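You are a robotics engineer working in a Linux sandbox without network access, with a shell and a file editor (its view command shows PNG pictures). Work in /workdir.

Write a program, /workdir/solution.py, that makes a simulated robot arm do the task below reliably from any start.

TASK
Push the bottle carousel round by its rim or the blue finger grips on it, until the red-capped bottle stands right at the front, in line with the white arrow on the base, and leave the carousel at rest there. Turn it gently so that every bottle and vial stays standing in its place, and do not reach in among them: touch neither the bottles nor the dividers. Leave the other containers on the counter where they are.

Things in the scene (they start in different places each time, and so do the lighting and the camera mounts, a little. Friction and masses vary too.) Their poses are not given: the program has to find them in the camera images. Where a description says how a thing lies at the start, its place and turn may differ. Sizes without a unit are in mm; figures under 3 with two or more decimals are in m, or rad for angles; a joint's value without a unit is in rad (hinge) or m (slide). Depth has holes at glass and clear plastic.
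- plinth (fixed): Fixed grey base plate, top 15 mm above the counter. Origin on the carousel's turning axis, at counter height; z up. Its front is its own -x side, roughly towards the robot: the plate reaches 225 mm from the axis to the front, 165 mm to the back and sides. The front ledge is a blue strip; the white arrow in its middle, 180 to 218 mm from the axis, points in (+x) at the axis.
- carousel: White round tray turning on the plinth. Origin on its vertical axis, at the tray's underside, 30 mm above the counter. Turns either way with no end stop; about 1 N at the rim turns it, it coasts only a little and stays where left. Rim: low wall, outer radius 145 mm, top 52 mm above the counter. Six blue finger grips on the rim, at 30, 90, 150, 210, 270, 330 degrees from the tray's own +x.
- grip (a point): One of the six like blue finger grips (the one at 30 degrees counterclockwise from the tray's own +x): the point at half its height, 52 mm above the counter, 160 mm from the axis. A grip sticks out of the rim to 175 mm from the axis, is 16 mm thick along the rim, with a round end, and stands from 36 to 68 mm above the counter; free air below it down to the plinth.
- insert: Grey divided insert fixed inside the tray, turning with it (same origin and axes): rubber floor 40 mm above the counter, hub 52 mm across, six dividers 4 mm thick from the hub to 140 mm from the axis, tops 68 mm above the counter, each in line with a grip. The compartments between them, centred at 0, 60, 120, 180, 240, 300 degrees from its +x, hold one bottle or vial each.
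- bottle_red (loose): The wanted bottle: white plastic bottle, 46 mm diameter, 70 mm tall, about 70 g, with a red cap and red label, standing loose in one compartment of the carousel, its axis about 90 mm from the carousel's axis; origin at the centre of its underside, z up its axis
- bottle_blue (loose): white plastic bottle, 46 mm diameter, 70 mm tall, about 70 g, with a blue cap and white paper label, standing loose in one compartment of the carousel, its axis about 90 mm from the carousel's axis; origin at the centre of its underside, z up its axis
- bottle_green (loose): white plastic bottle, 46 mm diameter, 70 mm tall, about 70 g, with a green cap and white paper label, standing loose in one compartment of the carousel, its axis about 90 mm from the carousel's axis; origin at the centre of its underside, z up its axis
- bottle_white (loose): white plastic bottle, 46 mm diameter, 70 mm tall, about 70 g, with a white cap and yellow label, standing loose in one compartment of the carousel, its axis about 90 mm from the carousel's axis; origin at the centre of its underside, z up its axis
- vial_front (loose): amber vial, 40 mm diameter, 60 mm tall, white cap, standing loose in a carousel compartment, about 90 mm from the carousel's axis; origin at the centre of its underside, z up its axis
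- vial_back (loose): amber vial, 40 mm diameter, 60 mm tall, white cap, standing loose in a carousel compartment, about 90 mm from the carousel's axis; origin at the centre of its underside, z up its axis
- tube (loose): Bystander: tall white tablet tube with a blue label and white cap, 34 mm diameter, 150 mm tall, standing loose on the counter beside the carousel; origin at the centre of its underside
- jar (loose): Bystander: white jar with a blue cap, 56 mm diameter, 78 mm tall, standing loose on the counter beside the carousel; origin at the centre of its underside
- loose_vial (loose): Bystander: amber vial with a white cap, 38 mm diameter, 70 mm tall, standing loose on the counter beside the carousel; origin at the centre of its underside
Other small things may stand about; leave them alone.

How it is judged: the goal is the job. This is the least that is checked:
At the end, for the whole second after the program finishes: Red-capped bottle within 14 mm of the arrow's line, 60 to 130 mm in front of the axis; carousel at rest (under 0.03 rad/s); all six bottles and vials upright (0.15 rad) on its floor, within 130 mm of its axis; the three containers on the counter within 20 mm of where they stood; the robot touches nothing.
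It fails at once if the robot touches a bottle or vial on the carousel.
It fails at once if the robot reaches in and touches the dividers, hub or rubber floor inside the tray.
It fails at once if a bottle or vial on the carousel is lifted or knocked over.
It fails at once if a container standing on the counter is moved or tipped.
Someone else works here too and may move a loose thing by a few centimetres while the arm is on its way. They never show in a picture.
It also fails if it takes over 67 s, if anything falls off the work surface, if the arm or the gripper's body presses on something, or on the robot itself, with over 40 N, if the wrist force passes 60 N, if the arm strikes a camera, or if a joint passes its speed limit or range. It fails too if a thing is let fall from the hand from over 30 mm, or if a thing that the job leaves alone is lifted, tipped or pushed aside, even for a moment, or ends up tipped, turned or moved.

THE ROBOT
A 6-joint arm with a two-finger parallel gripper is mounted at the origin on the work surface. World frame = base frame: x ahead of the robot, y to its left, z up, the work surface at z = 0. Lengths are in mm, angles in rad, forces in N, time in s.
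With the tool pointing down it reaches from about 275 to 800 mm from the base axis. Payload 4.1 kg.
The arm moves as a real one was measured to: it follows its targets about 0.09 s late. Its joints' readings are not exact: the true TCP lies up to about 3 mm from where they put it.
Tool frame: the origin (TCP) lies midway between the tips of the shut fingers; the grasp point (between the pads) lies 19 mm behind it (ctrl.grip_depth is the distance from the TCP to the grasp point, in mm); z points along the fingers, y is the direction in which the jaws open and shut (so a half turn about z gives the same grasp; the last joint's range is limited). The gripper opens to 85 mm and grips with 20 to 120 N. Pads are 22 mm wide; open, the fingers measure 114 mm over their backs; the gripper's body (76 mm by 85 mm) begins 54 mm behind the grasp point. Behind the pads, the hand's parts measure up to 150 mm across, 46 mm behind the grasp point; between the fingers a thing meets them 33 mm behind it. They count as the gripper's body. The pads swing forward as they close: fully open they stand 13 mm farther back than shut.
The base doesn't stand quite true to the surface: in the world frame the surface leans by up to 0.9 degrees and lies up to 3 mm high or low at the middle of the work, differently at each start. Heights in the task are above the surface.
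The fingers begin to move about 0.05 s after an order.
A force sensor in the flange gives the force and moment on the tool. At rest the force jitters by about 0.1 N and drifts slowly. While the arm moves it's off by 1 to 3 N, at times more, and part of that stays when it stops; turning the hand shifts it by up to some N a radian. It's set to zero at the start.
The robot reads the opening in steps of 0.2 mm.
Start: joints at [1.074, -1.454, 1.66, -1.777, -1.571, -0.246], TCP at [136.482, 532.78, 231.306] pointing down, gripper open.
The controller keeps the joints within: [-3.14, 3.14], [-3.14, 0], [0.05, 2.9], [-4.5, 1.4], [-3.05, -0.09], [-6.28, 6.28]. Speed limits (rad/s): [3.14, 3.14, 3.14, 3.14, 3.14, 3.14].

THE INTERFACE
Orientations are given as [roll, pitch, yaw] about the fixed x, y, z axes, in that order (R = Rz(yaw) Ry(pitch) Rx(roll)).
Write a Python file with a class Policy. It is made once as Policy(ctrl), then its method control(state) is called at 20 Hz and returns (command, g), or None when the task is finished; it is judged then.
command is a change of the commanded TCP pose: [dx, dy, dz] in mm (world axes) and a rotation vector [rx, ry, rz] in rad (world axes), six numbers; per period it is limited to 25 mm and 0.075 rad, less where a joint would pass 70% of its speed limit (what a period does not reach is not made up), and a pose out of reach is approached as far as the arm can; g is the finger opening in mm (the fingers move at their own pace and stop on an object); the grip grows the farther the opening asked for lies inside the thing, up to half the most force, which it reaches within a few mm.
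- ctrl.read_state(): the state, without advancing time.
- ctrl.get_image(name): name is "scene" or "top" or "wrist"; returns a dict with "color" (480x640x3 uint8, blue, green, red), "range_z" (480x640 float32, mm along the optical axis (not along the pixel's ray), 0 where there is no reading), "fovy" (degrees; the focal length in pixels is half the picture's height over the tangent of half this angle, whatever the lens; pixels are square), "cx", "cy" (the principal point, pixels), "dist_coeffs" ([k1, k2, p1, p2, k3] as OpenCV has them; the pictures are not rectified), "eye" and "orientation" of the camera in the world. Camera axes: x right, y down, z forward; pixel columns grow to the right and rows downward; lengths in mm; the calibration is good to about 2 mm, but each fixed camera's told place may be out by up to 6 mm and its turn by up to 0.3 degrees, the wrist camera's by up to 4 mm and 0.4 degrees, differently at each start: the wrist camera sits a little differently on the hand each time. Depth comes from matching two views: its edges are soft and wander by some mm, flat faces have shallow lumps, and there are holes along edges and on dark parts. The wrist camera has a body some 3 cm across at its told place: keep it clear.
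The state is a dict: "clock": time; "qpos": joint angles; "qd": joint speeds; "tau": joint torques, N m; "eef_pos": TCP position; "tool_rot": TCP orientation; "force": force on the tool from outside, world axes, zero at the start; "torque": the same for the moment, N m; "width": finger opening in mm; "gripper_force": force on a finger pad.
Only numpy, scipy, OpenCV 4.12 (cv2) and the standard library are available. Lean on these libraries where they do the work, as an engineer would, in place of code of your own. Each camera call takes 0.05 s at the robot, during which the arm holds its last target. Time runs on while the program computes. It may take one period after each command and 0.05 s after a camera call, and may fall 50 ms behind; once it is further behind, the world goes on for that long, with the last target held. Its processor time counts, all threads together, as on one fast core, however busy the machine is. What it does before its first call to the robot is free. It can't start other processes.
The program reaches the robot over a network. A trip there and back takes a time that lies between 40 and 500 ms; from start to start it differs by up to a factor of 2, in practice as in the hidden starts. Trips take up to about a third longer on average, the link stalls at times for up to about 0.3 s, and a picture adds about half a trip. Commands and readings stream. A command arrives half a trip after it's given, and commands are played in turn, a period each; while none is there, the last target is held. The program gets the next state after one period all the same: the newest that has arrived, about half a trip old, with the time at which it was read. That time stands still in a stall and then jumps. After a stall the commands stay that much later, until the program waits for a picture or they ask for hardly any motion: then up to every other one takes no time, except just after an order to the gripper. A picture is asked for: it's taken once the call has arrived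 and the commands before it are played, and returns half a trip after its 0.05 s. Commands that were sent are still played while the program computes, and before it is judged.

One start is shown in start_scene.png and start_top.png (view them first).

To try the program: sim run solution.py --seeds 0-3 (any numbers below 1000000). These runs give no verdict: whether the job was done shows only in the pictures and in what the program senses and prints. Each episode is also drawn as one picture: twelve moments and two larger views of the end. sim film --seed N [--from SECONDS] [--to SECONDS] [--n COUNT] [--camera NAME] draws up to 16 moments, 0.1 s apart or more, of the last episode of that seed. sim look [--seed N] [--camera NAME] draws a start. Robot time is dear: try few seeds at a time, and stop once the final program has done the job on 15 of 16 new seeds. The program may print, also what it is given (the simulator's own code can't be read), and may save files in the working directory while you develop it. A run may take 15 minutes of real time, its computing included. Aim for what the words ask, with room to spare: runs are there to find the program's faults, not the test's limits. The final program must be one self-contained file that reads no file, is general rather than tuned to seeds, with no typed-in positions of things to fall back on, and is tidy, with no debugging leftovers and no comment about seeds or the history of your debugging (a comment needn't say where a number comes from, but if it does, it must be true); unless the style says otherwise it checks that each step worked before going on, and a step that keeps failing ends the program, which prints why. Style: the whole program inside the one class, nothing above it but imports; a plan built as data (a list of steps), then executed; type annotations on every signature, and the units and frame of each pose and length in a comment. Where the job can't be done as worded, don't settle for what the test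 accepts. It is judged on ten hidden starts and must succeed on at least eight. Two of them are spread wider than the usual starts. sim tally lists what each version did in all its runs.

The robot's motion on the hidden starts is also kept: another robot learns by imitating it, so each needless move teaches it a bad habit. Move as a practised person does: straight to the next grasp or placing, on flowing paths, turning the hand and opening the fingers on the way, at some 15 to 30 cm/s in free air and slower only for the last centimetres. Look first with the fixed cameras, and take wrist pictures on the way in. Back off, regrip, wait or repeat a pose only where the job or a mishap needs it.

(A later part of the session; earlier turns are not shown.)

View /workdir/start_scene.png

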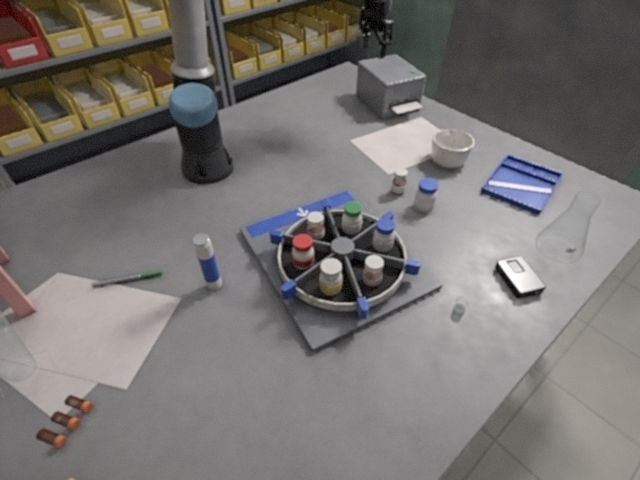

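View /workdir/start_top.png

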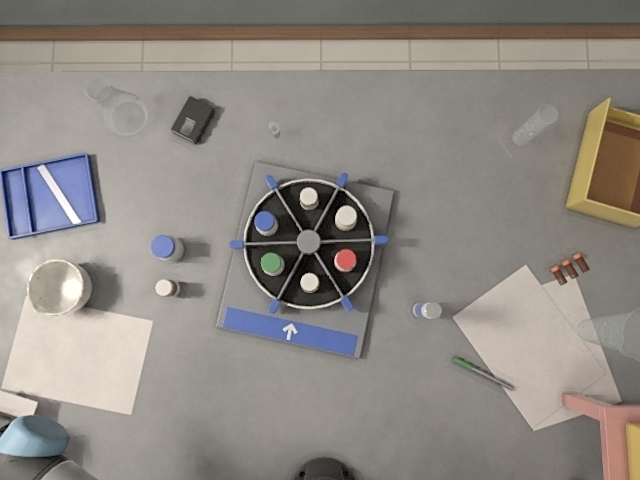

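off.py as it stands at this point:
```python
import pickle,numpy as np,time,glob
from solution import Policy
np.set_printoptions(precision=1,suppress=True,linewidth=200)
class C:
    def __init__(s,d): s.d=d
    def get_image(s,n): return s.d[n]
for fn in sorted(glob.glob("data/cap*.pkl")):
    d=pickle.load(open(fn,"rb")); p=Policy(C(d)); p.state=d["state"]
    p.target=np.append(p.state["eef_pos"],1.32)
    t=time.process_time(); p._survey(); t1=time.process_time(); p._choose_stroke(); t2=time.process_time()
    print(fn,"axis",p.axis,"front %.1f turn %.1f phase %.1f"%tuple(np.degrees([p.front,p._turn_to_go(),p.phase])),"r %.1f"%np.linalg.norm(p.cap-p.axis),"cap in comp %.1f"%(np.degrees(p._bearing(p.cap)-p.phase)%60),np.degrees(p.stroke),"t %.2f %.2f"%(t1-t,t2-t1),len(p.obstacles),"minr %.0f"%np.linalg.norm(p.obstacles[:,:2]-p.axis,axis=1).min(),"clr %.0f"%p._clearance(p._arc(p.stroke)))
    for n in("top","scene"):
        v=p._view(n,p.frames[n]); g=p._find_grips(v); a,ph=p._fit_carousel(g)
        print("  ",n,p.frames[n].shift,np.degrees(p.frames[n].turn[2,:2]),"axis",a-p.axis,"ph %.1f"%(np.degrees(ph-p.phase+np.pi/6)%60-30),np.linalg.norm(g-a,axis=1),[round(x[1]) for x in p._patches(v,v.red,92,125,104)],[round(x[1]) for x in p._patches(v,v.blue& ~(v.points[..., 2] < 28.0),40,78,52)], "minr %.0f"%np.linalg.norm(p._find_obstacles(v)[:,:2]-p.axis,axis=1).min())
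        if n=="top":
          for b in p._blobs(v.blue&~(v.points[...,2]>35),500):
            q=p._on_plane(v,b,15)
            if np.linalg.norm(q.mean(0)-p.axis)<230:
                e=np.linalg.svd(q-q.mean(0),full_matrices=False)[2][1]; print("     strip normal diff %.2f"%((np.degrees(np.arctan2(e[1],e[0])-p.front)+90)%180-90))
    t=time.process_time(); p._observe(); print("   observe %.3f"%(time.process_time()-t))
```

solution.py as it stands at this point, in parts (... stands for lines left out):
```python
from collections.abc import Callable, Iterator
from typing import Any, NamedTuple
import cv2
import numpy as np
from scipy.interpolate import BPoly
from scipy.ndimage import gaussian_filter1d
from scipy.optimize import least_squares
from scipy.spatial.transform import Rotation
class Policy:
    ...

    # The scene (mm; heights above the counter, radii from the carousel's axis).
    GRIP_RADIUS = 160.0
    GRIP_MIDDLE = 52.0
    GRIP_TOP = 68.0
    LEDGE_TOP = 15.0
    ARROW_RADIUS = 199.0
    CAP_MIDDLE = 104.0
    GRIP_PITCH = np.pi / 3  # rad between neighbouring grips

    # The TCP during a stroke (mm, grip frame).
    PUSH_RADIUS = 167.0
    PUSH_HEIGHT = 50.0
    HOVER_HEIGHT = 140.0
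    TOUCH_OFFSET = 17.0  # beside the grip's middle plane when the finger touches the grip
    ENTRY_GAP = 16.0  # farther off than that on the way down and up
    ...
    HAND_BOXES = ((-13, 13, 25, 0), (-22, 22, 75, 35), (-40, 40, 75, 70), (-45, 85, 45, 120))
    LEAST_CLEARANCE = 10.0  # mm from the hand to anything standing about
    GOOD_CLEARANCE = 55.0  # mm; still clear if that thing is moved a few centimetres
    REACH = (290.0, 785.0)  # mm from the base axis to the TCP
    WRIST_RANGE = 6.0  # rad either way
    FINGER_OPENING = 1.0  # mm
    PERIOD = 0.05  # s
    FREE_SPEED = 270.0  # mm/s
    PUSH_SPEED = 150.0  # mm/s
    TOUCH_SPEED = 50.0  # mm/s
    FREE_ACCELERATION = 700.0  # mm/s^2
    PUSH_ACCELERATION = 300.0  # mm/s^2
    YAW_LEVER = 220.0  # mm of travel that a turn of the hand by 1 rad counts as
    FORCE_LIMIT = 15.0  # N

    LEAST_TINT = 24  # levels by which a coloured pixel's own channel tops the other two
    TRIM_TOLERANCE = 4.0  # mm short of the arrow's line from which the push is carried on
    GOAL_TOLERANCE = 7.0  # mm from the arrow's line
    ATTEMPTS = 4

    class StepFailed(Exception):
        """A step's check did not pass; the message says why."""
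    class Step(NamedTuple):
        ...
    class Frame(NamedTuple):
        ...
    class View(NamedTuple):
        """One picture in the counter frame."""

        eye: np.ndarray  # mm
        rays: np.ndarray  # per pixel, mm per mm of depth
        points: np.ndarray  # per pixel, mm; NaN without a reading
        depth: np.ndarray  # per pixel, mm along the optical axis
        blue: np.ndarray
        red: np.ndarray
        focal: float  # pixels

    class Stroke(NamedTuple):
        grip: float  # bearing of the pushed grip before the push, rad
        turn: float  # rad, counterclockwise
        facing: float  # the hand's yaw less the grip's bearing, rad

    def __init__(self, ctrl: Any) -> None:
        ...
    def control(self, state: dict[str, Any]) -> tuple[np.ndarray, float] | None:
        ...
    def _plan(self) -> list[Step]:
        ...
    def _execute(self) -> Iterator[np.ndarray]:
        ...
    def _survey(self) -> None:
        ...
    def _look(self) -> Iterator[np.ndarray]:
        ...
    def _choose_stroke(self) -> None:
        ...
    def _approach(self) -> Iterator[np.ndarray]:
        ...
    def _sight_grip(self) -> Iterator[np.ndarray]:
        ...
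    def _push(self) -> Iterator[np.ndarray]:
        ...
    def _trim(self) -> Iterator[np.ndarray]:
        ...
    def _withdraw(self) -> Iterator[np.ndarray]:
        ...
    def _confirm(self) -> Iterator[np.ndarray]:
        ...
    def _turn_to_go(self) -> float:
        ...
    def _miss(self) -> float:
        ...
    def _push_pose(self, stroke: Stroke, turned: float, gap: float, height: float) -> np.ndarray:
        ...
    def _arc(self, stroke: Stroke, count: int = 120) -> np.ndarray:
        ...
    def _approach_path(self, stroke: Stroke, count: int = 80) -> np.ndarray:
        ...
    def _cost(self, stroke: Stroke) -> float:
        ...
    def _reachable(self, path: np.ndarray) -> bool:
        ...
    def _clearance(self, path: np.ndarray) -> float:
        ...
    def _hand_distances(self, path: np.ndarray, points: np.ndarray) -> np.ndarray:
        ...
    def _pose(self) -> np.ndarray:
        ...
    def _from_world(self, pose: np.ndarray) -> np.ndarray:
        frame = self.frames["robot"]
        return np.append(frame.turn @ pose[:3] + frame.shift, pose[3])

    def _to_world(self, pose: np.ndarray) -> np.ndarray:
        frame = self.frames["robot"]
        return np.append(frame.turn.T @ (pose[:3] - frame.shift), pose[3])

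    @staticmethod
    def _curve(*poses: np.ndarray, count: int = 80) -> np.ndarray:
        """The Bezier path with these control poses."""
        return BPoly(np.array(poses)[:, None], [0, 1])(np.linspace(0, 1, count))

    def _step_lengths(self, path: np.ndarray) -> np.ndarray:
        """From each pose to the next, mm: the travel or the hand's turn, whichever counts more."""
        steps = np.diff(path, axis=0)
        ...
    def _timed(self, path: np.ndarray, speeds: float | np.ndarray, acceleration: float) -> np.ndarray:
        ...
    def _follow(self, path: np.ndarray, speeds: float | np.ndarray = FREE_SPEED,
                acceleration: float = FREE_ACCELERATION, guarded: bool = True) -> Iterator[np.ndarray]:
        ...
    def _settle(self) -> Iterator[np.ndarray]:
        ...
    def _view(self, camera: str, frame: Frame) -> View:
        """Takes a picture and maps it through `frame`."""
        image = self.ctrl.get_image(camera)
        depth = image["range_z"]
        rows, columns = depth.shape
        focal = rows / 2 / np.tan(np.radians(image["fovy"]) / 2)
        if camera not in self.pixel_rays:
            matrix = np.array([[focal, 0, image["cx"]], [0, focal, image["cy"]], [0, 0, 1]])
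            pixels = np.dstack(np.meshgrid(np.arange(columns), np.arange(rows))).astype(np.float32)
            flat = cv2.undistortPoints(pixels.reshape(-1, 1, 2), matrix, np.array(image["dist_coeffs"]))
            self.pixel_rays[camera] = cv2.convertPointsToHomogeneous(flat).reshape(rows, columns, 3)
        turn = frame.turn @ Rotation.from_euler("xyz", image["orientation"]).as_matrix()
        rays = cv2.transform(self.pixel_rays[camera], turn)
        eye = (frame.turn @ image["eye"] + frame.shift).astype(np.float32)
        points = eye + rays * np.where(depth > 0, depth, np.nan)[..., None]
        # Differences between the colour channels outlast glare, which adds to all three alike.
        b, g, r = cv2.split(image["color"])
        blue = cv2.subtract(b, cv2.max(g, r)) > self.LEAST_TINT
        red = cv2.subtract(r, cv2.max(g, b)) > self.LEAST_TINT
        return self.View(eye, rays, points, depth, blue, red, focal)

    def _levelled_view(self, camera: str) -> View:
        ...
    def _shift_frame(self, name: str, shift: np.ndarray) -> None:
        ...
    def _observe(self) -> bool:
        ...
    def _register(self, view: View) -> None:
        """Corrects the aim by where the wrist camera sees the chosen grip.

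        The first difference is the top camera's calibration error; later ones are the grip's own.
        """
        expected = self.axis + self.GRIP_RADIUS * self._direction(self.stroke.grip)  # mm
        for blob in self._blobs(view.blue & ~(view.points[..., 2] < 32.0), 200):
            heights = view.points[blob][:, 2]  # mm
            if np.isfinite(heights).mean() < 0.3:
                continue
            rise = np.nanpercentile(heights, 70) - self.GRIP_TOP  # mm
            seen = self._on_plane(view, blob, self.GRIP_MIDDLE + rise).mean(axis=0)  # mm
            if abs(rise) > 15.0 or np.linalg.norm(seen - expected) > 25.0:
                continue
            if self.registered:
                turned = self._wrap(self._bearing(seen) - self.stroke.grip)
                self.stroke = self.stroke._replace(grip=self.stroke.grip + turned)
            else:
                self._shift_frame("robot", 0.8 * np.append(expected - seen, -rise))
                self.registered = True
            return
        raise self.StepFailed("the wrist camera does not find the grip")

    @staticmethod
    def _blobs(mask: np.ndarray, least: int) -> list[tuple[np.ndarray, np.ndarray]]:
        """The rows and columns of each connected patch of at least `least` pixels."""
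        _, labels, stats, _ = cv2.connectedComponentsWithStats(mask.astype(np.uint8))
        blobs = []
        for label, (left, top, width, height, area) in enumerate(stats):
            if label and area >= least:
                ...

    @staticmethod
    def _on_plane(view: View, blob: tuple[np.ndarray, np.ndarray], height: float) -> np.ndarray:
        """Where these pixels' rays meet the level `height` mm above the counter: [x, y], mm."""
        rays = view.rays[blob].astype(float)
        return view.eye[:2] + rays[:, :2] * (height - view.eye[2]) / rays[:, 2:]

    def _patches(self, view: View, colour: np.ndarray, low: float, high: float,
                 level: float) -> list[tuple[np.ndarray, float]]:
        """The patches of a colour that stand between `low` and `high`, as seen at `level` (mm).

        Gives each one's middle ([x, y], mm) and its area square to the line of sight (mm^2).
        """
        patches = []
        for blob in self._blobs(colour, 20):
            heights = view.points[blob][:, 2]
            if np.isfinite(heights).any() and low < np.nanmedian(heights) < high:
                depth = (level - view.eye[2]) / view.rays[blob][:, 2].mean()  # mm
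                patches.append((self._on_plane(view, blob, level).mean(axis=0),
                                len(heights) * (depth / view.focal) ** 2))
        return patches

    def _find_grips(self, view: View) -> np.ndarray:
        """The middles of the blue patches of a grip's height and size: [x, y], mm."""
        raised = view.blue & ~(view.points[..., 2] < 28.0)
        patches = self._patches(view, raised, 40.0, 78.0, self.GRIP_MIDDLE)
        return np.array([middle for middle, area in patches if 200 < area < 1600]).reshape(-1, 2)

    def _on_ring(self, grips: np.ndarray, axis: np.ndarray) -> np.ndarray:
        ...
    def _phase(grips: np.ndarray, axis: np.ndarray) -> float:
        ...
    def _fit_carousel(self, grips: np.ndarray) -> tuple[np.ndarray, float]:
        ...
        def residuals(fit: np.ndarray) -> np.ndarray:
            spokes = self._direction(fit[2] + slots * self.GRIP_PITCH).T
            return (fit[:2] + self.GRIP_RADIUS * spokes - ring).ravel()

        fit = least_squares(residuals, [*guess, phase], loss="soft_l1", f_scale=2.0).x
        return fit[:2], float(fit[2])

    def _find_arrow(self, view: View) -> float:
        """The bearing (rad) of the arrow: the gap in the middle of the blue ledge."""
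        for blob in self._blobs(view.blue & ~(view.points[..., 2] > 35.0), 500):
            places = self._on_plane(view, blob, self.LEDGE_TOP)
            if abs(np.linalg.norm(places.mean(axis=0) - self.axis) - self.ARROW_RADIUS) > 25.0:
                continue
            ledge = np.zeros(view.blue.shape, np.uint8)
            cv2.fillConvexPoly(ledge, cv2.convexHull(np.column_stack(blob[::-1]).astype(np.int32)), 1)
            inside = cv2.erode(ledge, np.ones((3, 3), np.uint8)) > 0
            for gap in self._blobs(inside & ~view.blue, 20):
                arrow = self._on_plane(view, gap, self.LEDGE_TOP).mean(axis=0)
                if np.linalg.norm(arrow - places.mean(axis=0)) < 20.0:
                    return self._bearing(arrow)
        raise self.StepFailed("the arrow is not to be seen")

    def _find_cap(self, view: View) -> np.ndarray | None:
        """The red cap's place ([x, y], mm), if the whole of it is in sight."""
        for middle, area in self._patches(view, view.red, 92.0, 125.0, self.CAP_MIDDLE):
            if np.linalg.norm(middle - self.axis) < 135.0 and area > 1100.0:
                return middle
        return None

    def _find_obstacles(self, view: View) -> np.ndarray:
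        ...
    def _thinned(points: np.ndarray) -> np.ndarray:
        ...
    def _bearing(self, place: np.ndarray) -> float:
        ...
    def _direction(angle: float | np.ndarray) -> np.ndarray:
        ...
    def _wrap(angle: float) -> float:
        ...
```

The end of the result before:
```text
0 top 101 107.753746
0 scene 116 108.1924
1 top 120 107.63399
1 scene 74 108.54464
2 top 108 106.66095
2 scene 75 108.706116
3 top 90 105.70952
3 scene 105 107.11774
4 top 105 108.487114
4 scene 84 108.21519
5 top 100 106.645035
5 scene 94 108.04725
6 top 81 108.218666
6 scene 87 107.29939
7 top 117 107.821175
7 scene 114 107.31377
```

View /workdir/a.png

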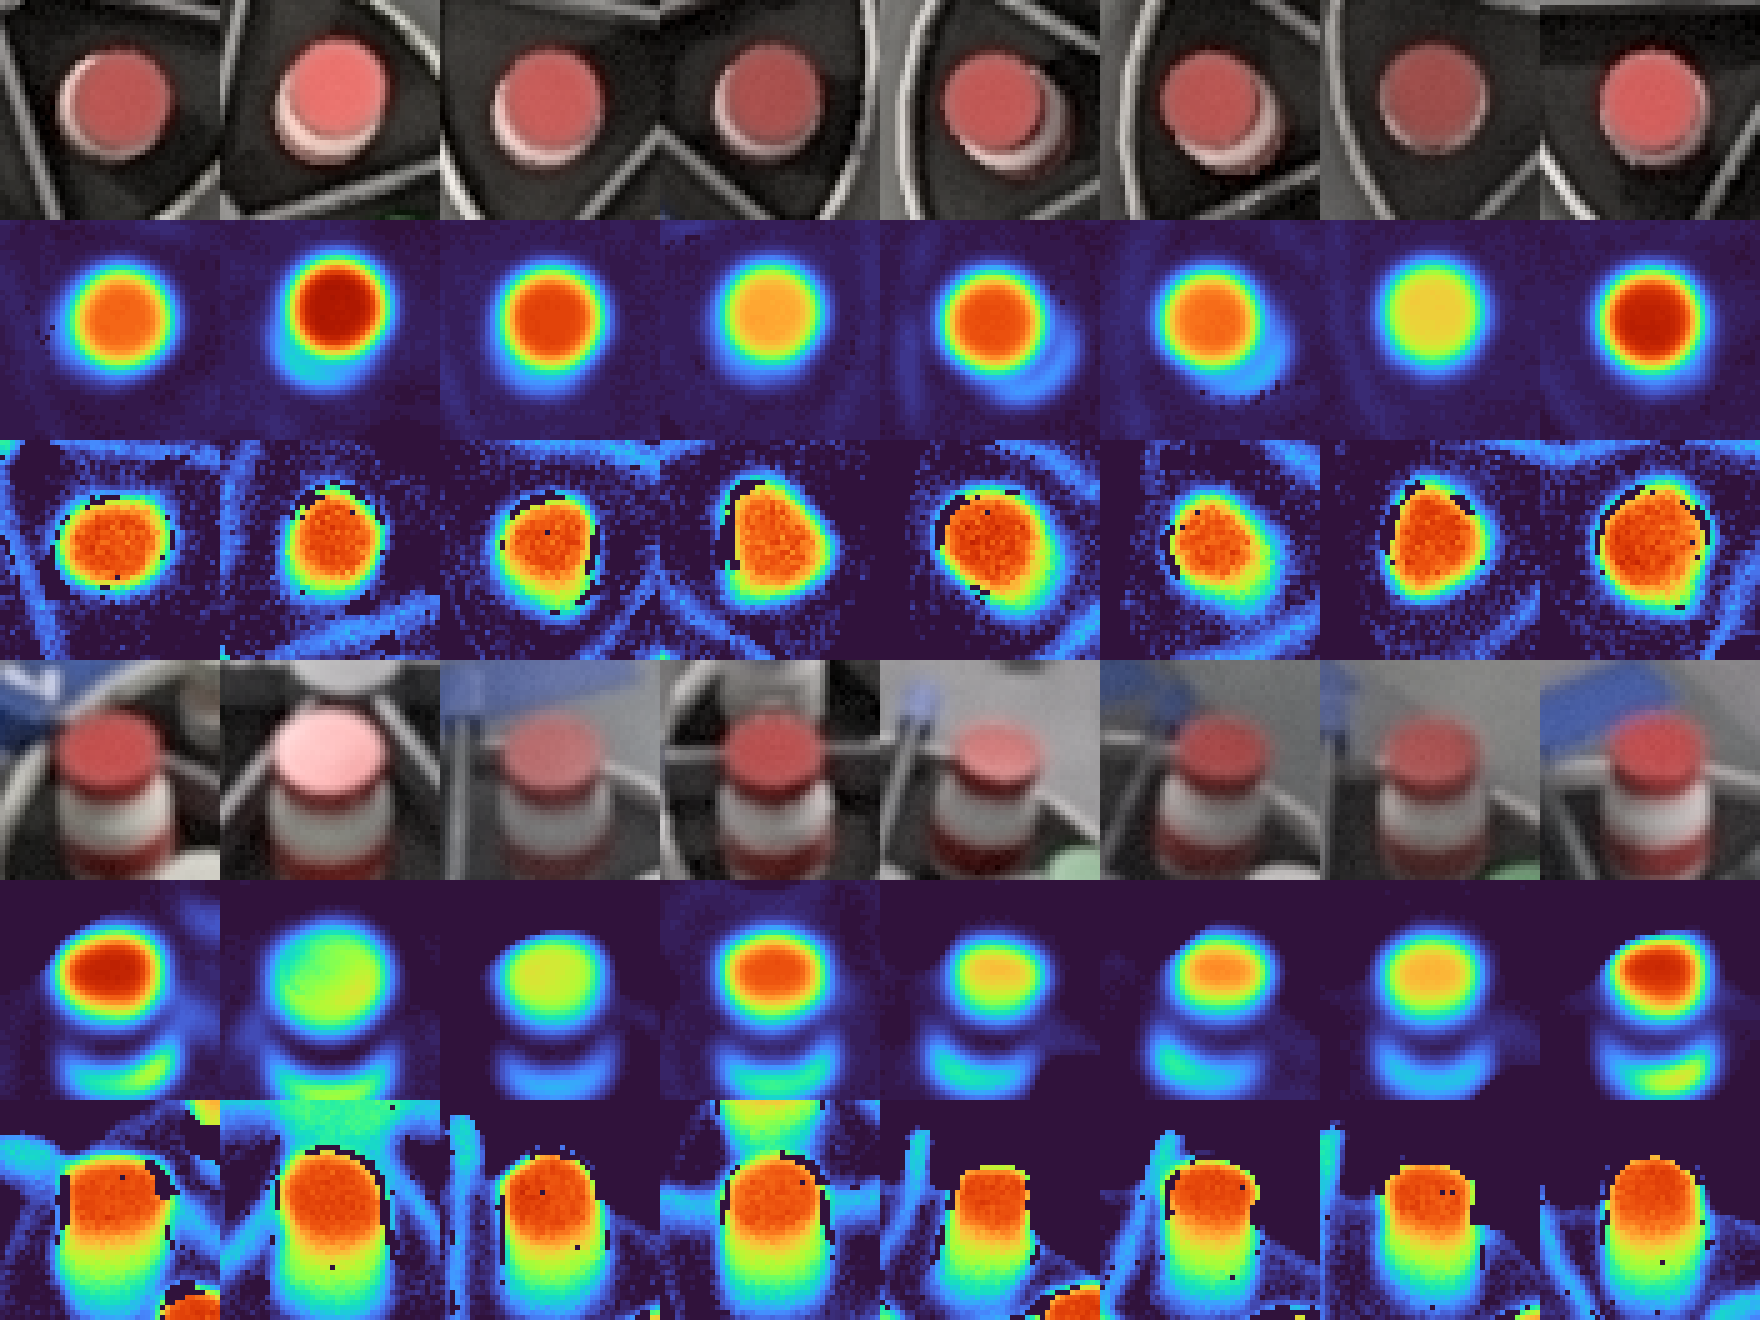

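```bash
cd /workdir; python3 - <<'E'
s=open("solution.py").read()
def rep(a,b):
    global s
    assert s.count(a)==1,a
    s=s.replace(a,b)
def between(a,b,new):
    global s
    i=s.index(a); j=s.index(b,i); s=s[:i]+new+s[j:]
between("        # Differences between","        return self.View(eye",'''        grey = np.median(image["color"][::8, ::8], axis=(0, 1)) + 1.0
        b, g, r = cv2.split(cv2.transform(image["color"], np.diag(grey.mean() / grey)))
        # Differences between the colour channels outlast glare, which adds to all three alike.
        blue = cv2.subtract(b, cv2.max(g, r))
        red = cv2.subtract(r, cv2.max(g, b))
''')
rep("LEAST_TINT = 24","LEAST_TINT = 18")
rep("        blue: np.ndarray\n        red: np.ndarray\n","        blue: np.ndarray  # per pixel, levels by which blue tops the other channels\n        red: np.ndarray  # likewise for red\n")
between("    @staticmethod\n    def _blobs","    @staticmethod\n    def _on_plane",'''    def _blobs(self, tint: np.ndarray, least: int) -> list[tuple[np.ndarray, np.ndarray]]:
        """Rows and columns of each tinted patch of `least` pixels or more, cut at half its strength."""
        _, labels, stats, _ = cv2.connectedComponentsWithStats((tint > self.LEAST_TINT).astype(np.uint8))
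        blobs = []
        for label, (left, top, width, height, area) in enumerate(stats):
            if label and area >= least:
                window = np.s_[top:top + height, left:left + width]
                inside = labels[window] == label
                strong = tint[window] > np.percentile(tint[window][inside], 90) / 2
                rows, columns = np.nonzero(inside & strong)
                blobs.append((rows + top, columns + left))
        return blobs

''')
rep("view.blue & ~(view.points[..., 2] < 32.0)","view.blue * ~(view.points[..., 2] < 32.0)")
rep("view.blue & ~(view.points[..., 2] < 28.0)","view.blue * ~(view.points[..., 2] < 28.0)")
rep("view: View, colour: np.ndarray","view: View, tint: np.ndarray")
rep("self._blobs(colour, 20)","self._blobs(tint, 20)")
between("    def _find_arrow","    def _find_cap",'''    def _find_arrow(self, view: View) -> float:
        """The bearing (rad) of the arrow, which lies square to the blue ledge and in its middle."""
        for blob in self._blobs(view.blue * ~(view.points[..., 2] > 35.0), 500):
            places = self._on_plane(view, blob, self.LEDGE_TOP)
            middle, (_, across) = cv2.PCACompute(places, None)
            outward = middle[0] - self.axis  # mm
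            across = across * np.sign(across @ outward)
            if np.linalg.norm(outward - self.ARROW_RADIUS * across) < 25.0:
                return self._bearing(self.axis + across + outward / self.ARROW_RADIUS)
        raise self.StepFailed("the blue ledge with the arrow is not to be seen")

''')
rep("area > 1100.0","area > 900.0")
open("solution.py","w").write(s)
s=open("off.py").read()
s=s.replace("v.blue& ~","v.blue* ~").replace("v.blue&~","v.blue*~")
s=s.replace('''print("     strip''','''print("     ledge r",np.linalg.norm(q.mean(0)-p.axis).round(1),"strip''')
open("off.py","w").write(s)
E
python3 off.py
```

```text
data/cap0.pkl axis [562.5 -23.9] front -176.4 turn -39.9 phase 18.2 r 89.5 cap in comp 25.3 [ 138.2  -39.9 -180. ] t 0.12 0.01 75 minr 270 clr 72
   top [0.1 0.  5.4] [-0.8 -0.1] axis [ 0. -0.] ph -0.0 [159.7 159.5 159.4 159.2 294.4 159.3 160.2] [1324] [430, 473, 474, 486, 1856, 412, 468, 503] minr 270
     ledge r 200.4 strip normal diff 0.04
   scene [ 2.8 -6.1 13.7] [-0.9 -0.1] axis [-5.2  2.9] ph 0.3 [313.6 167.3 160.7 161.  160.1 160.3 304.9 159. ] [1184] [1429, 349, 613, 790, 721, 848, 1284, 543] minr 260
   observe 0.023
data/cap1.pkl axis [529.3 -10.6] front -160.1 turn -113.2 phase -13.5 r 88.6 cap in comp 26.7 [ 106.5 -113.2    0. ] t 0.11 0.01 66 minr 273 clr 63
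   top [-0.   0.   1.8] [ 0.8 -0.2] axis [ 0. -0.] ph -0.0 [161.4 160.5 160.1 281.5 160.4 160.8 160.6] [1397] [503, 524, 518, 570, 512, 521, 466, 1984] minr 273
     ledge r 201.3 strip normal diff 0.63
   scene [-6.5 10.3 -8.5] [ 0.7 -0.1] axis [-4.7  2.6] ph 0.2 [310.  162.4 159.7 159.  159.2 159.  289.6] [1320] [1444, 546, 973, 799, 863, 757, 1391] minr 260
   observe 0.021
data/cap2.pkl axis [ 578.  -125.1] front 157.4 turn 45.8 phase 18.2 r 94.4 cap in comp 33.4 [ 138.2   45.8 -180. ] t 0.09 0.00 55 minr 277 clr 133
   top [ 0. -0. -5.] [ 0.1 -0.5] axis [0. 0.] ph 0.0 [159.3 159.4 159.3 159.3 158.9 159.3 300.8] [1326] [508, 436, 1886, 559, 548, 519, 554, 549] minr 277
     ledge r 200.5 strip normal diff 0.22
   scene [10.6 -0.3 -9.5] [ 0.3 -0.7] axis [-5.3  4.1] ph -0.3 [164.5 164.2 159.5 308.1 160.8 160.5 160.6] [1093] [1659, 590, 644, 594, 1459, 711, 712, 607] minr 269
   observe 0.017
data/cap3.pkl axis [573.9  79.2] front 161.5 turn -93.0 phase -9.1 r 98.5 cap in comp 23.6 [110.9 -93.    0. ] t 0.09 0.00 67 minr 269 clr 68
   top [0.  0.  2.5] [-0.3 -0.6] axis [0. 0.] ph 0.0 [160.7 160.6 160.  159.9 159.7 161.9 293.7] [1310] [480, 523, 1992, 483, 521, 503, 504, 281] minr 269
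     ledge r 200.3 strip normal diff -0.17
   scene [10.2 -4.5  2.3] [-0.2 -0.9] axis [-4.1  2.6] ph 0.1 [316.9 165.3 160.2 303.  159.8 159.6 160.2] [1108] [1492, 411, 656, 1579, 755, 725, 732] minr 263
   observe 0.017
data/cap4.pkl axis [598.2 162.3] front 170.2 turn 79.8 phase -0.9 r 90.2 cap in comp 31.3 [ 179.1   79.8 -180. ] t 0.09 0.00 56 minr 290 clr 78
   top [-0.   0.1  5.9] [ 0.  -0.8] axis [ 0. -0.] ph 0.0 [160.1 160.3 159.9 159.5 159.6 161.2] [1341] [519, 509, 534, 2024, 519, 509, 557, 107] minr 290
     ledge r 200.8 strip normal diff -0.22
   scene [ 3.7  2.6 -0.7] [ 0.2 -0.6] axis [-4.1  6.3] ph 0.5 [167.9 160.8 161.4 160.5 161.3 161. ] [1044] [1625, 368, 824, 615, 829, 1633, 1012, 715] minr 282
   observe 0.016
data/cap5.pkl axis [588.1 115.4] front 161.4 turn 69.5 phase -4.4 r 91.8 cap in comp 36.3 [ 175.6   69.5 -180. ] t 0.09 0.00 62 minr 265 clr 64
   top [ 0.1  0.  -9.9] [0.6 0.2] axis [0. 0.] ph 0.0 [158.  158.3 158.8 158.7 158.  158.6] [1348] [499, 499, 560, 1956, 554, 522, 521] minr 265
     ledge r 199.3 strip normal diff -0.80
   scene [  2.7  -3.  -13.1] [0.7 0.1] axis [-5.5  4.2] ph 0.6 [166.7 163.2 160.9 296.9 160.3 161.5 159.4] [1014] [1600, 410, 645, 637, 1317, 798, 846, 557] minr 266
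   observe 0.017
data/cap6.pkl axis [522.6 -91. ] front 174.9 turn 67.9 phase 16.6 r 102.7 cap in comp 30.4 [ 136.6   67.9 -180. ] t 0.09 0.00 61 minr 271 clr 90
   top [ 0.1  0.  -6.3] [0.6 0.1] axis [-0.  0.] ph -0.0 [159.9 160.6 159.7 159.9 159.8 160.4] [1329] [458, 535, 519, 1919, 517, 482, 110, 541] minr 271
     ledge r 200.4 strip normal diff -0.49
   scene [ -2.8  -1.7 -10.5] [ 0.5 -0.1] axis [-7.6  4.6] ph 1.2 [313.  168.8 156.5 162.5 158.8 160.9 299.4 159.9] [1067] [1425, 572, 314, 567, 862, 611, 1243, 600] minr 270
   observe 0.017
data/cap7.pkl axis [570.5 -14.2] front 167.8 turn 41.2 phase -27.7 r 91.3 cap in comp 34.2 [ 152.3   41.2 -180. ] t 0.09 0.00 60 minr 272 clr 148
   top [0.1 0.1 8.2] [-0.6 -0.6] axis [ 0. -0.] ph 0.0 [160.1 160.3 159.6 159.7 160.2 160. ] [1322] [463, 467, 1901, 521, 510, 495, 498] minr 272
     ledge r 201.7 strip normal diff -0.22
   scene [ 0.2 -3.4 -1. ] [-0.2 -0.7] axis [-7.2  4.3] ph -0.4 [310.4 163.8 161.2 160.3 306.7 160.5 159.5] [980] [1521, 597, 823, 859, 1432, 904, 627] minr 266
   observe 0.016
```

```bash
cd /workdir; sed -i 's/    CAP_MIDDLE = 104.0/    CAP_TOP = 110.0/; s/self.CAP_MIDDLE/self.CAP_TOP/; s/area > 900.0/area > 800.0/' solution.py
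cat > dbg_tail.py <<'E'

import pickle, os
np.set_printoptions(precision=1,suppress=True,linewidth=200)
Base=Policy
class Tap:
    def __init__(s,c): s.c=c; s.ims=[]
    def get_image(s,n):
        m=s.c.get_image(n); s.ims.append((n,m)); return m
    def read_state(s): return s.c.read_state()
class Policy(Base):
    def __init__(s,c):
        super().__init__(Tap(c)); s.log=[]
    def control(s,st):
        r=super().control(st); s.log.append((st,s.target.copy()))
        if r is None:
            top=s._view("top",s.frames["top"]); c=s._find_cap(top)
            if c is not None: s.cap=c; print("top says miss %.1f"%s._miss())
            pickle.dump((s.ctrl.ims,s.log,s.axis,[tuple(f) for f in s.frames.values()]),open("/workdir/data/run_%d_%d.pkl"%tuple(s.axis),"wb")); print("saved",s.axis.astype(int))
        return r
    def _register(s,v):
        a=s.frames["robot"].shift; super()._register(v); print("  reg",(s.frames["robot"].shift-a)/.8,"scene-top",s.frames["scene"].shift if "scene" in s.frames else None)
    def _observe(s):
        r=super()._observe(); print("  t %.2f obs"%s.state["clock"],r,s.ctrl.ims[-1][0],"cap",s.cap,"togo %.1f miss %.1f phase-end %.1f clr %.0f"%(np.degrees(s._turn_to_go()),s._miss(),(np.degrees(s.phase-s.stroke.grip-s.stroke.turn)+30)%60-30,s._clearance(s._arc(s.stroke)))); return r
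    def _choose_stroke(s):
        super()._choose_stroke(); print("  t %.2f stroke"%s.state["clock"],np.degrees(s.stroke),"cap",s.cap,"clr %.0f"%s._clearance(s._arc(s.stroke)))
E
cat solution.py dbg_tail.py > dbg.py; sim run dbg.py --seeds 0-1; ls pics
```

```text
seed 0: ran (9.48 s)
  peaks (forces smoothed over 0.04 s; joint_speed as a share of its limit): {'wrist_N': 2.06, 'joint_speed': 0.31}
  printed:
      t 0.00 stroke [ 138.2   45.5 -180. ] cap [542.5 -37.1] clr 133
      t 3.27 obs True scene cap [543.9 -37.4] togo 46.2 miss 67.9 phase-end 15.6 clr 130
      reg [ 9.5 -0.8 -1.2] scene-top [ 5.7  3.4 -9.5]
      t 6.59 obs True scene cap [490.8 -89.9] togo -0.6 miss -1.0 phase-end 1.2 clr 130
      t 7.71 obs True scene cap [490.9 -90. ] togo -0.6 miss -1.0 phase-end 1.7 clr 130
    Done: the red cap is 1.0 mm from the arrow's line.
    top says miss -1.2
    saved [ 577 -125]
seed 1: ran (10.35 s)
  peaks (forces smoothed over 0.04 s; joint_speed as a share of its limit): {'wrist_N': 1.79, 'joint_speed': 0.29}
  printed:
      t 0.00 stroke [ 106.5 -112.9    0. ] cap [588.8 -74.7] clr 63
      t 2.79 obs True scene cap [589.1 -75.1] togo -112.9 miss -81.0 phase-end -7.2 clr 60
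      reg [ -3.9  14.5 -11.3] scene-top [-11.5  14.2  -8.5]
      t 7.67 obs True scene cap [448.7 -39.6] togo 0.1 miss 0.1 phase-end -4.4 clr 60
      t 8.69 obs True scene cap [448.6 -39.7] togo 0.0 miss 0.1 phase-end -4.2 clr 58
    Done: the red cap is 0.1 mm from the arrow's line.
    top says miss 4.9
    saved [529 -10]
seed 0 drawn, picture: /workdir/pics/film_10_0.png
seed 1 drawn, picture: /workdir/pics/film_10_1.png
2 run
film_10_0.png
film_10_1.png
```

View /workdir/pics/film_10_1.png

```bash
cd /workdir; cat > v4.py <<'E'
import pickle,numpy as np,cv2,sys
rows=[]
for fn in sys.argv[1:]:
    ims,log,axis,fr=pickle.load(open(fn,"rb"))
    w=[m for n,m in ims if n=="wrist"][0]; sc=[m for n,m in ims if n=="scene"]
    rows.append(np.hstack([w["color"],cv2.resize(sc[-2]["color"][100:340,170:490],None,fx=2,fy=2),cv2.resize(ims[-1][1]["color"][110:350,160:480],None,fx=2,fy=2)]))
cv2.imwrite("a.png",np.vstack(rows))
E
python3 v4.py data/run_*
```

View /workdir/a.png

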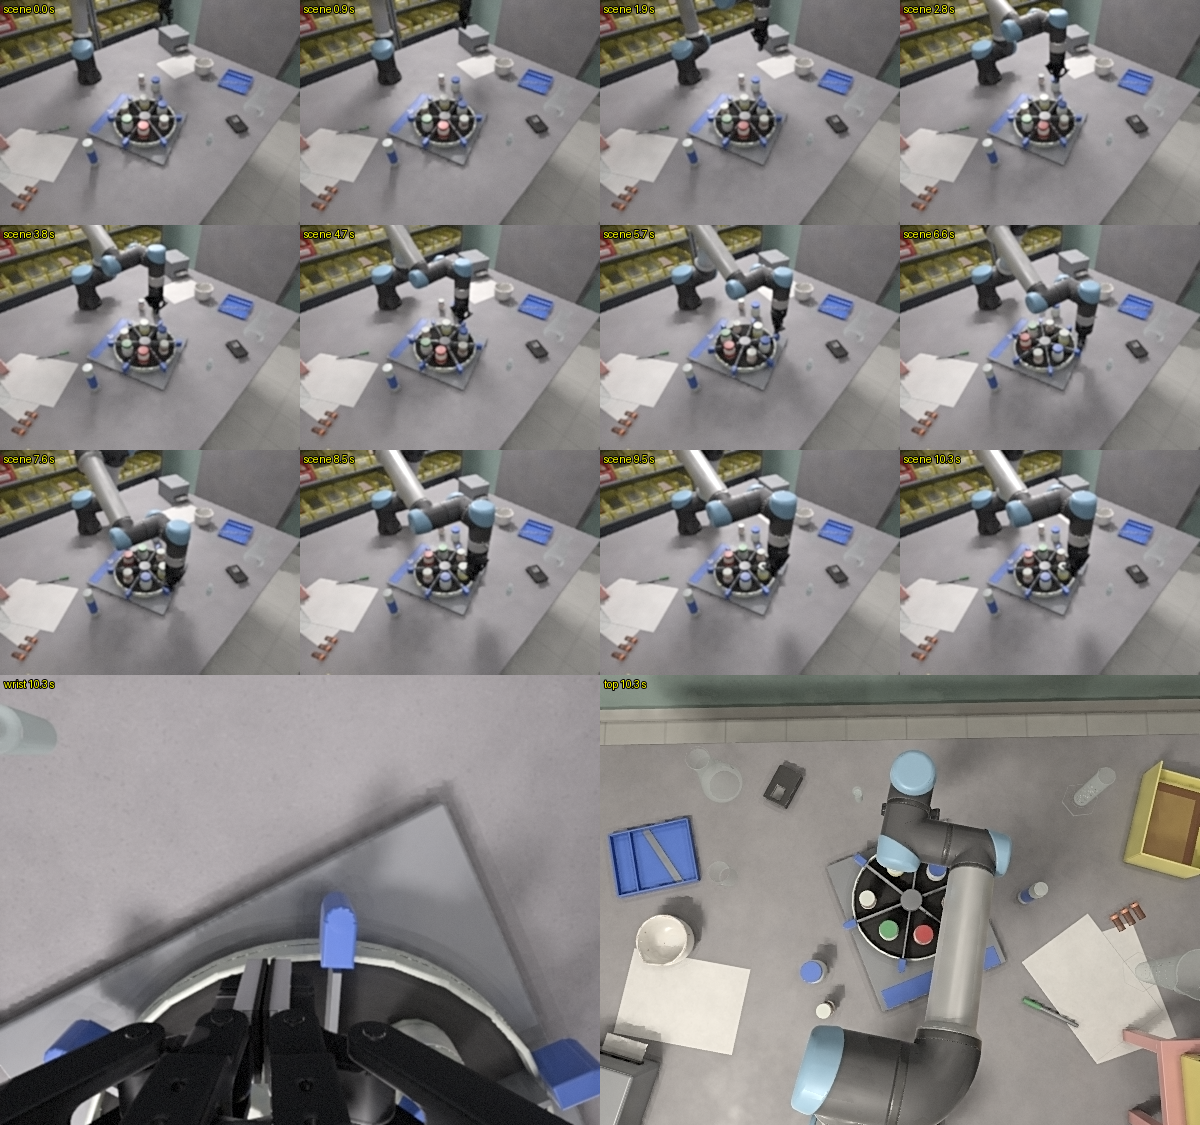

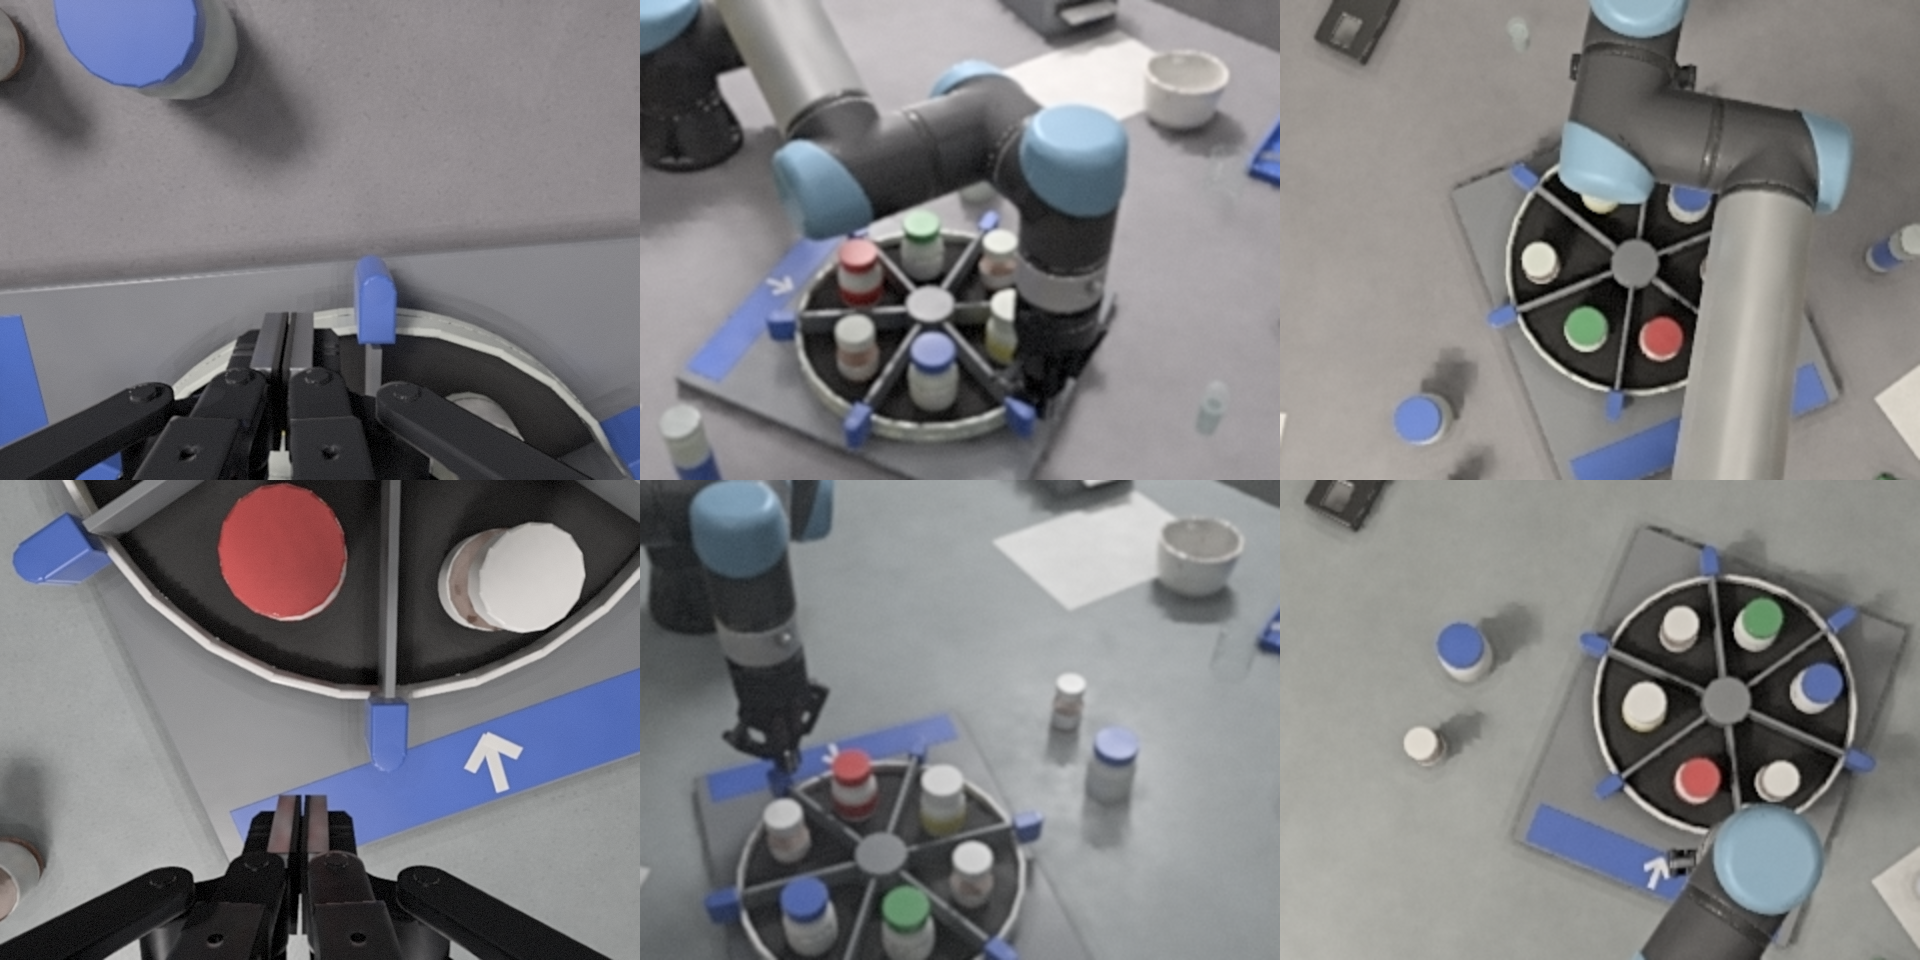

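```bash
cd /workdir; cat > v5.py <<'E'
import pickle,numpy as np,sys
np.set_printoptions(precision=1,suppress=True,linewidth=200)
ims,log,axis,fr=pickle.load(open(sys.argv[1],"rb"))
for i,((a,t),(b,_)) in enumerate(zip(log,log[1:])):
    dt=b["clock"]-a["clock"]
    if i%3==0 or dt>0.09: print("%.2f dt %.2f"%(a["clock"],dt),a["eef_pos"],"v %.0f"%(np.linalg.norm(b["eef_pos"]-a["eef_pos"])/max(dt,1e-3)),a["force"],a["width"])
E
python3 v5.py data/run_529_-10.pkl
cat > v6.py <<'E'
import pickle,numpy as np,sys,glob,cv2
from solution import Policy
np.set_printoptions(precision=1,suppress=True,linewidth=200)
class C:
    def get_image(s,n): return s.m
for fn in sorted(glob.glob("data/run_*")):
    ims,log,axis,fr=pickle.load(open(fn,"rb")); c=C(); p=Policy(c); p.axis=axis
    def view(m,n): c.m=m; return p._view(n,Policy.Frame(*fr[0 if n=="top" else 1]))
    sc=[m for n,m in ims if n=="scene"]; tp=[m for n,m in ims if n=="top"]
    t0,t1=[p._find_cap(view(m,"top")) for m in (tp[0],tp[-1])]
    if t1 is None: continue
    out=[]
    for thr in (14,18,24,30,None):
        r=[]
        for m in (sc[0],sc[-1]):
            v=view(m,"scene")
            if thr: v=v._replace(red=((v.red>thr)*100).astype(np.uint8))
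            r.append(p._find_cap(v))
        out.append(None if r[0] is None or r[1] is None else (r[1]-r[0])-(t1-t0))
    print(fn,*out)
E
python3 v6.py
```

```text
0.00 dt 0.34 [136.5 532.8 231.3] v 0 [0. 0. 0.] 85.34
0.44 dt 0.05 [136.6 532.6 231.3] v 19 [-0.4  0.3 -0.2] 82.96000000000001
0.59 dt 0.05 [140.2 528.1 231.2] v 78 [-0.3  0.6 -0.1] 62.73000000000001
0.74 dt 0.05 [150.8 515.  231. ] v 186 [-0.9  1.7 -0.5] 40.120000000000005
0.89 dt 0.05 [171.4 489.7 230.6] v 261 [0.1 0.9 0. ] 16.150000000000002
1.04 dt 0.05 [196.5 458.6 230. ] v 270 [0.1 0.1 0.9] 1.02
1.19 dt 0.05 [221.9 427.1 229.1] v 270 [-0.1  1.  -0.3] 1.02
1.34 dt 0.05 [247.3 395.6 227.9] v 270 [1.1 0.6 0.6] 1.02
1.49 dt 0.05 [272.7 364.1 226.3] v 270 [0.6 1.4 0.5] 1.02
1.64 dt 0.05 [298.  332.6 224. ] v 270 [-0.1  2.7 -0.1] 1.02
1.79 dt 0.05 [323.4 301.2 220.9] v 270 [-0.5  2.5  0.3] 1.02
1.94 dt 0.05 [348.6 269.8 216.6] v 270 [2.3 2.6 0.1] 1.02
2.09 dt 0.05 [373.7 238.6 210.6] v 270 [ 1.6  1.9 -0.5] 1.02
2.24 dt 0.05 [398.5 207.8 202. ] v 270 [2.3 2.5 0.1] 1.02
2.39 dt 0.05 [422.4 178.  188.8] v 268 [2.1 2.3 1.1] 1.02
2.54 dt 0.05 [442.4 152.9 168. ] v 214 [1.8 1.8 0.4] 1.02
2.69 dt 0.05 [451.  141.4 145.3] v 111 [ 1.9  1.4 -0.2] 1.02
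2.79 dt 0.38 [452.  139.8 136.2] v 11 [ 1.3  2.3 -0.5] 1.02
3.17 dt 0.05 [452.3 139.7 132.1] v 0 [1.  2.1 0.3] 1.02
3.33 dt 0.05 [452.4 139.6 131.9] v 11 [0.8 2.2 0.6] 1.02
3.48 dt 0.05 [452.7 138.2 128.7] v 51 [1.7 2.4 0.8] 1.02
3.62 dt 0.05 [453.5 134.9 119.4] v 96 [ 1.9  1.8 -0.4] 1.02
3.77 dt 0.05 [454.4 131.1 103.2] v 140 [1.5 2.6 0. ] 1.02
3.92 dt 0.05 [454.6 128.6  81.6] v 139 [ 1.5  1.8 -0.2] 1.02
4.08 dt 0.05 [455.5 128.7  62.9] v 93 [ 1.   2.7 -0.9] 1.02
4.22 dt 0.05 [461.5 130.5  53.2] v 57 [ 1.4  1.6 -1. ] 1.02
4.38 dt 0.05 [468.6 132.7  51. ] v 42 [-1.7  1.7  1.6] 1.02
4.53 dt 0.05 [474.4 134.9  50.8] v 46 [0.7 2.4 0.1] 1.02
4.67 dt 0.05 [482.2 137.6  50.7] v 75 [-0.3  1.9  0.1] 1.02
4.83 dt 0.05 [494.7 141.   50.6] v 106 [-0.3  2.8  0.3] 1.02
4.97 dt 0.05 [511.  144.   50.4] v 115 [-0.5  1.6  0.7] 1.02
5.12 dt 0.05 [528.1 145.4  50.2] v 115 [0.2 1.6 1.3] 1.02
5.28 dt 0.05 [545.3 145.   49.9] v 115 [-0.   0.7  0.8] 1.02
5.42 dt 0.05 [562.3 142.8  49.7] v 114 [-1.3  0.1  0.2] 1.02
5.58 dt 0.05 [579.  139.   49.4] v 114 [-1.  -0.   1.1] 1.02
5.72 dt 0.05 [595.2 133.5  49.1] v 114 [-1.9  0.3  0.7] 1.02
5.88 dt 0.05 [610.8 126.3  48.8] v 115 [-2.5  0.1  0.5] 1.02
6.03 dt 0.05 [625.6 117.6  48.6] v 114 [-2.1 -0.5  0.4] 1.02
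6.17 dt 0.05 [639.4 107.4  48.3] v 114 [-3.4 -0.1  0.6] 1.02
6.33 dt 0.05 [652.1  95.9  48.1] v 114 [-3.7  0.2 -0.1] 1.02
6.47 dt 0.05 [663.5  83.2  47.9] v 115 [-2.3 -0.1 -0.4] 1.02
6.62 dt 0.05 [673.6  69.3  47.7] v 115 [-3.3  0.5  0.8] 1.02
6.78 dt 0.05 [682.2  54.5  47.4] v 114 [-4.4  1.1  0.2] 1.02
6.92 dt 0.05 [689.3  38.9  47.3] v 115 [-4.5  1.4  0.2] 1.02
7.08 dt 0.05 [694.7  22.6  47.1] v 114 [-5.2  1.1  0.8] 1.02
7.22 dt 0.05 [698.5   6.   47. ] v 108 [-4.9  0.6 -0.4] 1.02
7.38 dt 0.05 [700.4  -8.7  46.9] v 77 [-5.1  0.7  0.7] 1.02
7.53 dt 0.05 [700.9 -18.6  46.9] v 41 [-5.8  1.1  0.4] 1.02
7.67 dt 0.22 [700.9 -23.1  46.9] v 6 [-4.6  1.2  0.2] 1.02
7.99 dt 0.05 [700.9 -24.2  46.9] v 7 [-4.1  1.2  0.8] 1.02
8.14 dt 0.05 [700.9 -20.7  48.3] v 76 [-4.1  1.1 -0.4] 1.02
8.29 dt 0.05 [701.1 -17.1  65. ] v 189 [-5.3  0.7  0. ] 1.02
8.44 dt 0.05 [701.9 -16.7  96.4] v 212 [-4.8  0.9 -0.5] 1.02
8.59 dt 0.05 [702.5 -16.8 123.7] v 112 [-4.8  1.2  0.5] 1.02
data/run_529_-10.pkl [ 6.3 -2.9] [ 5.9 -3.2] [ 5.3 -3.1] [ 5.  -3.7] [ 5.3 -3.3]
data/run_577_-125.pkl [ 2.6 -0.9] [ 2.2 -0.7] [ 2.2 -0.9] [ 1.9 -0.7] [ 1.3 -0.3]
```

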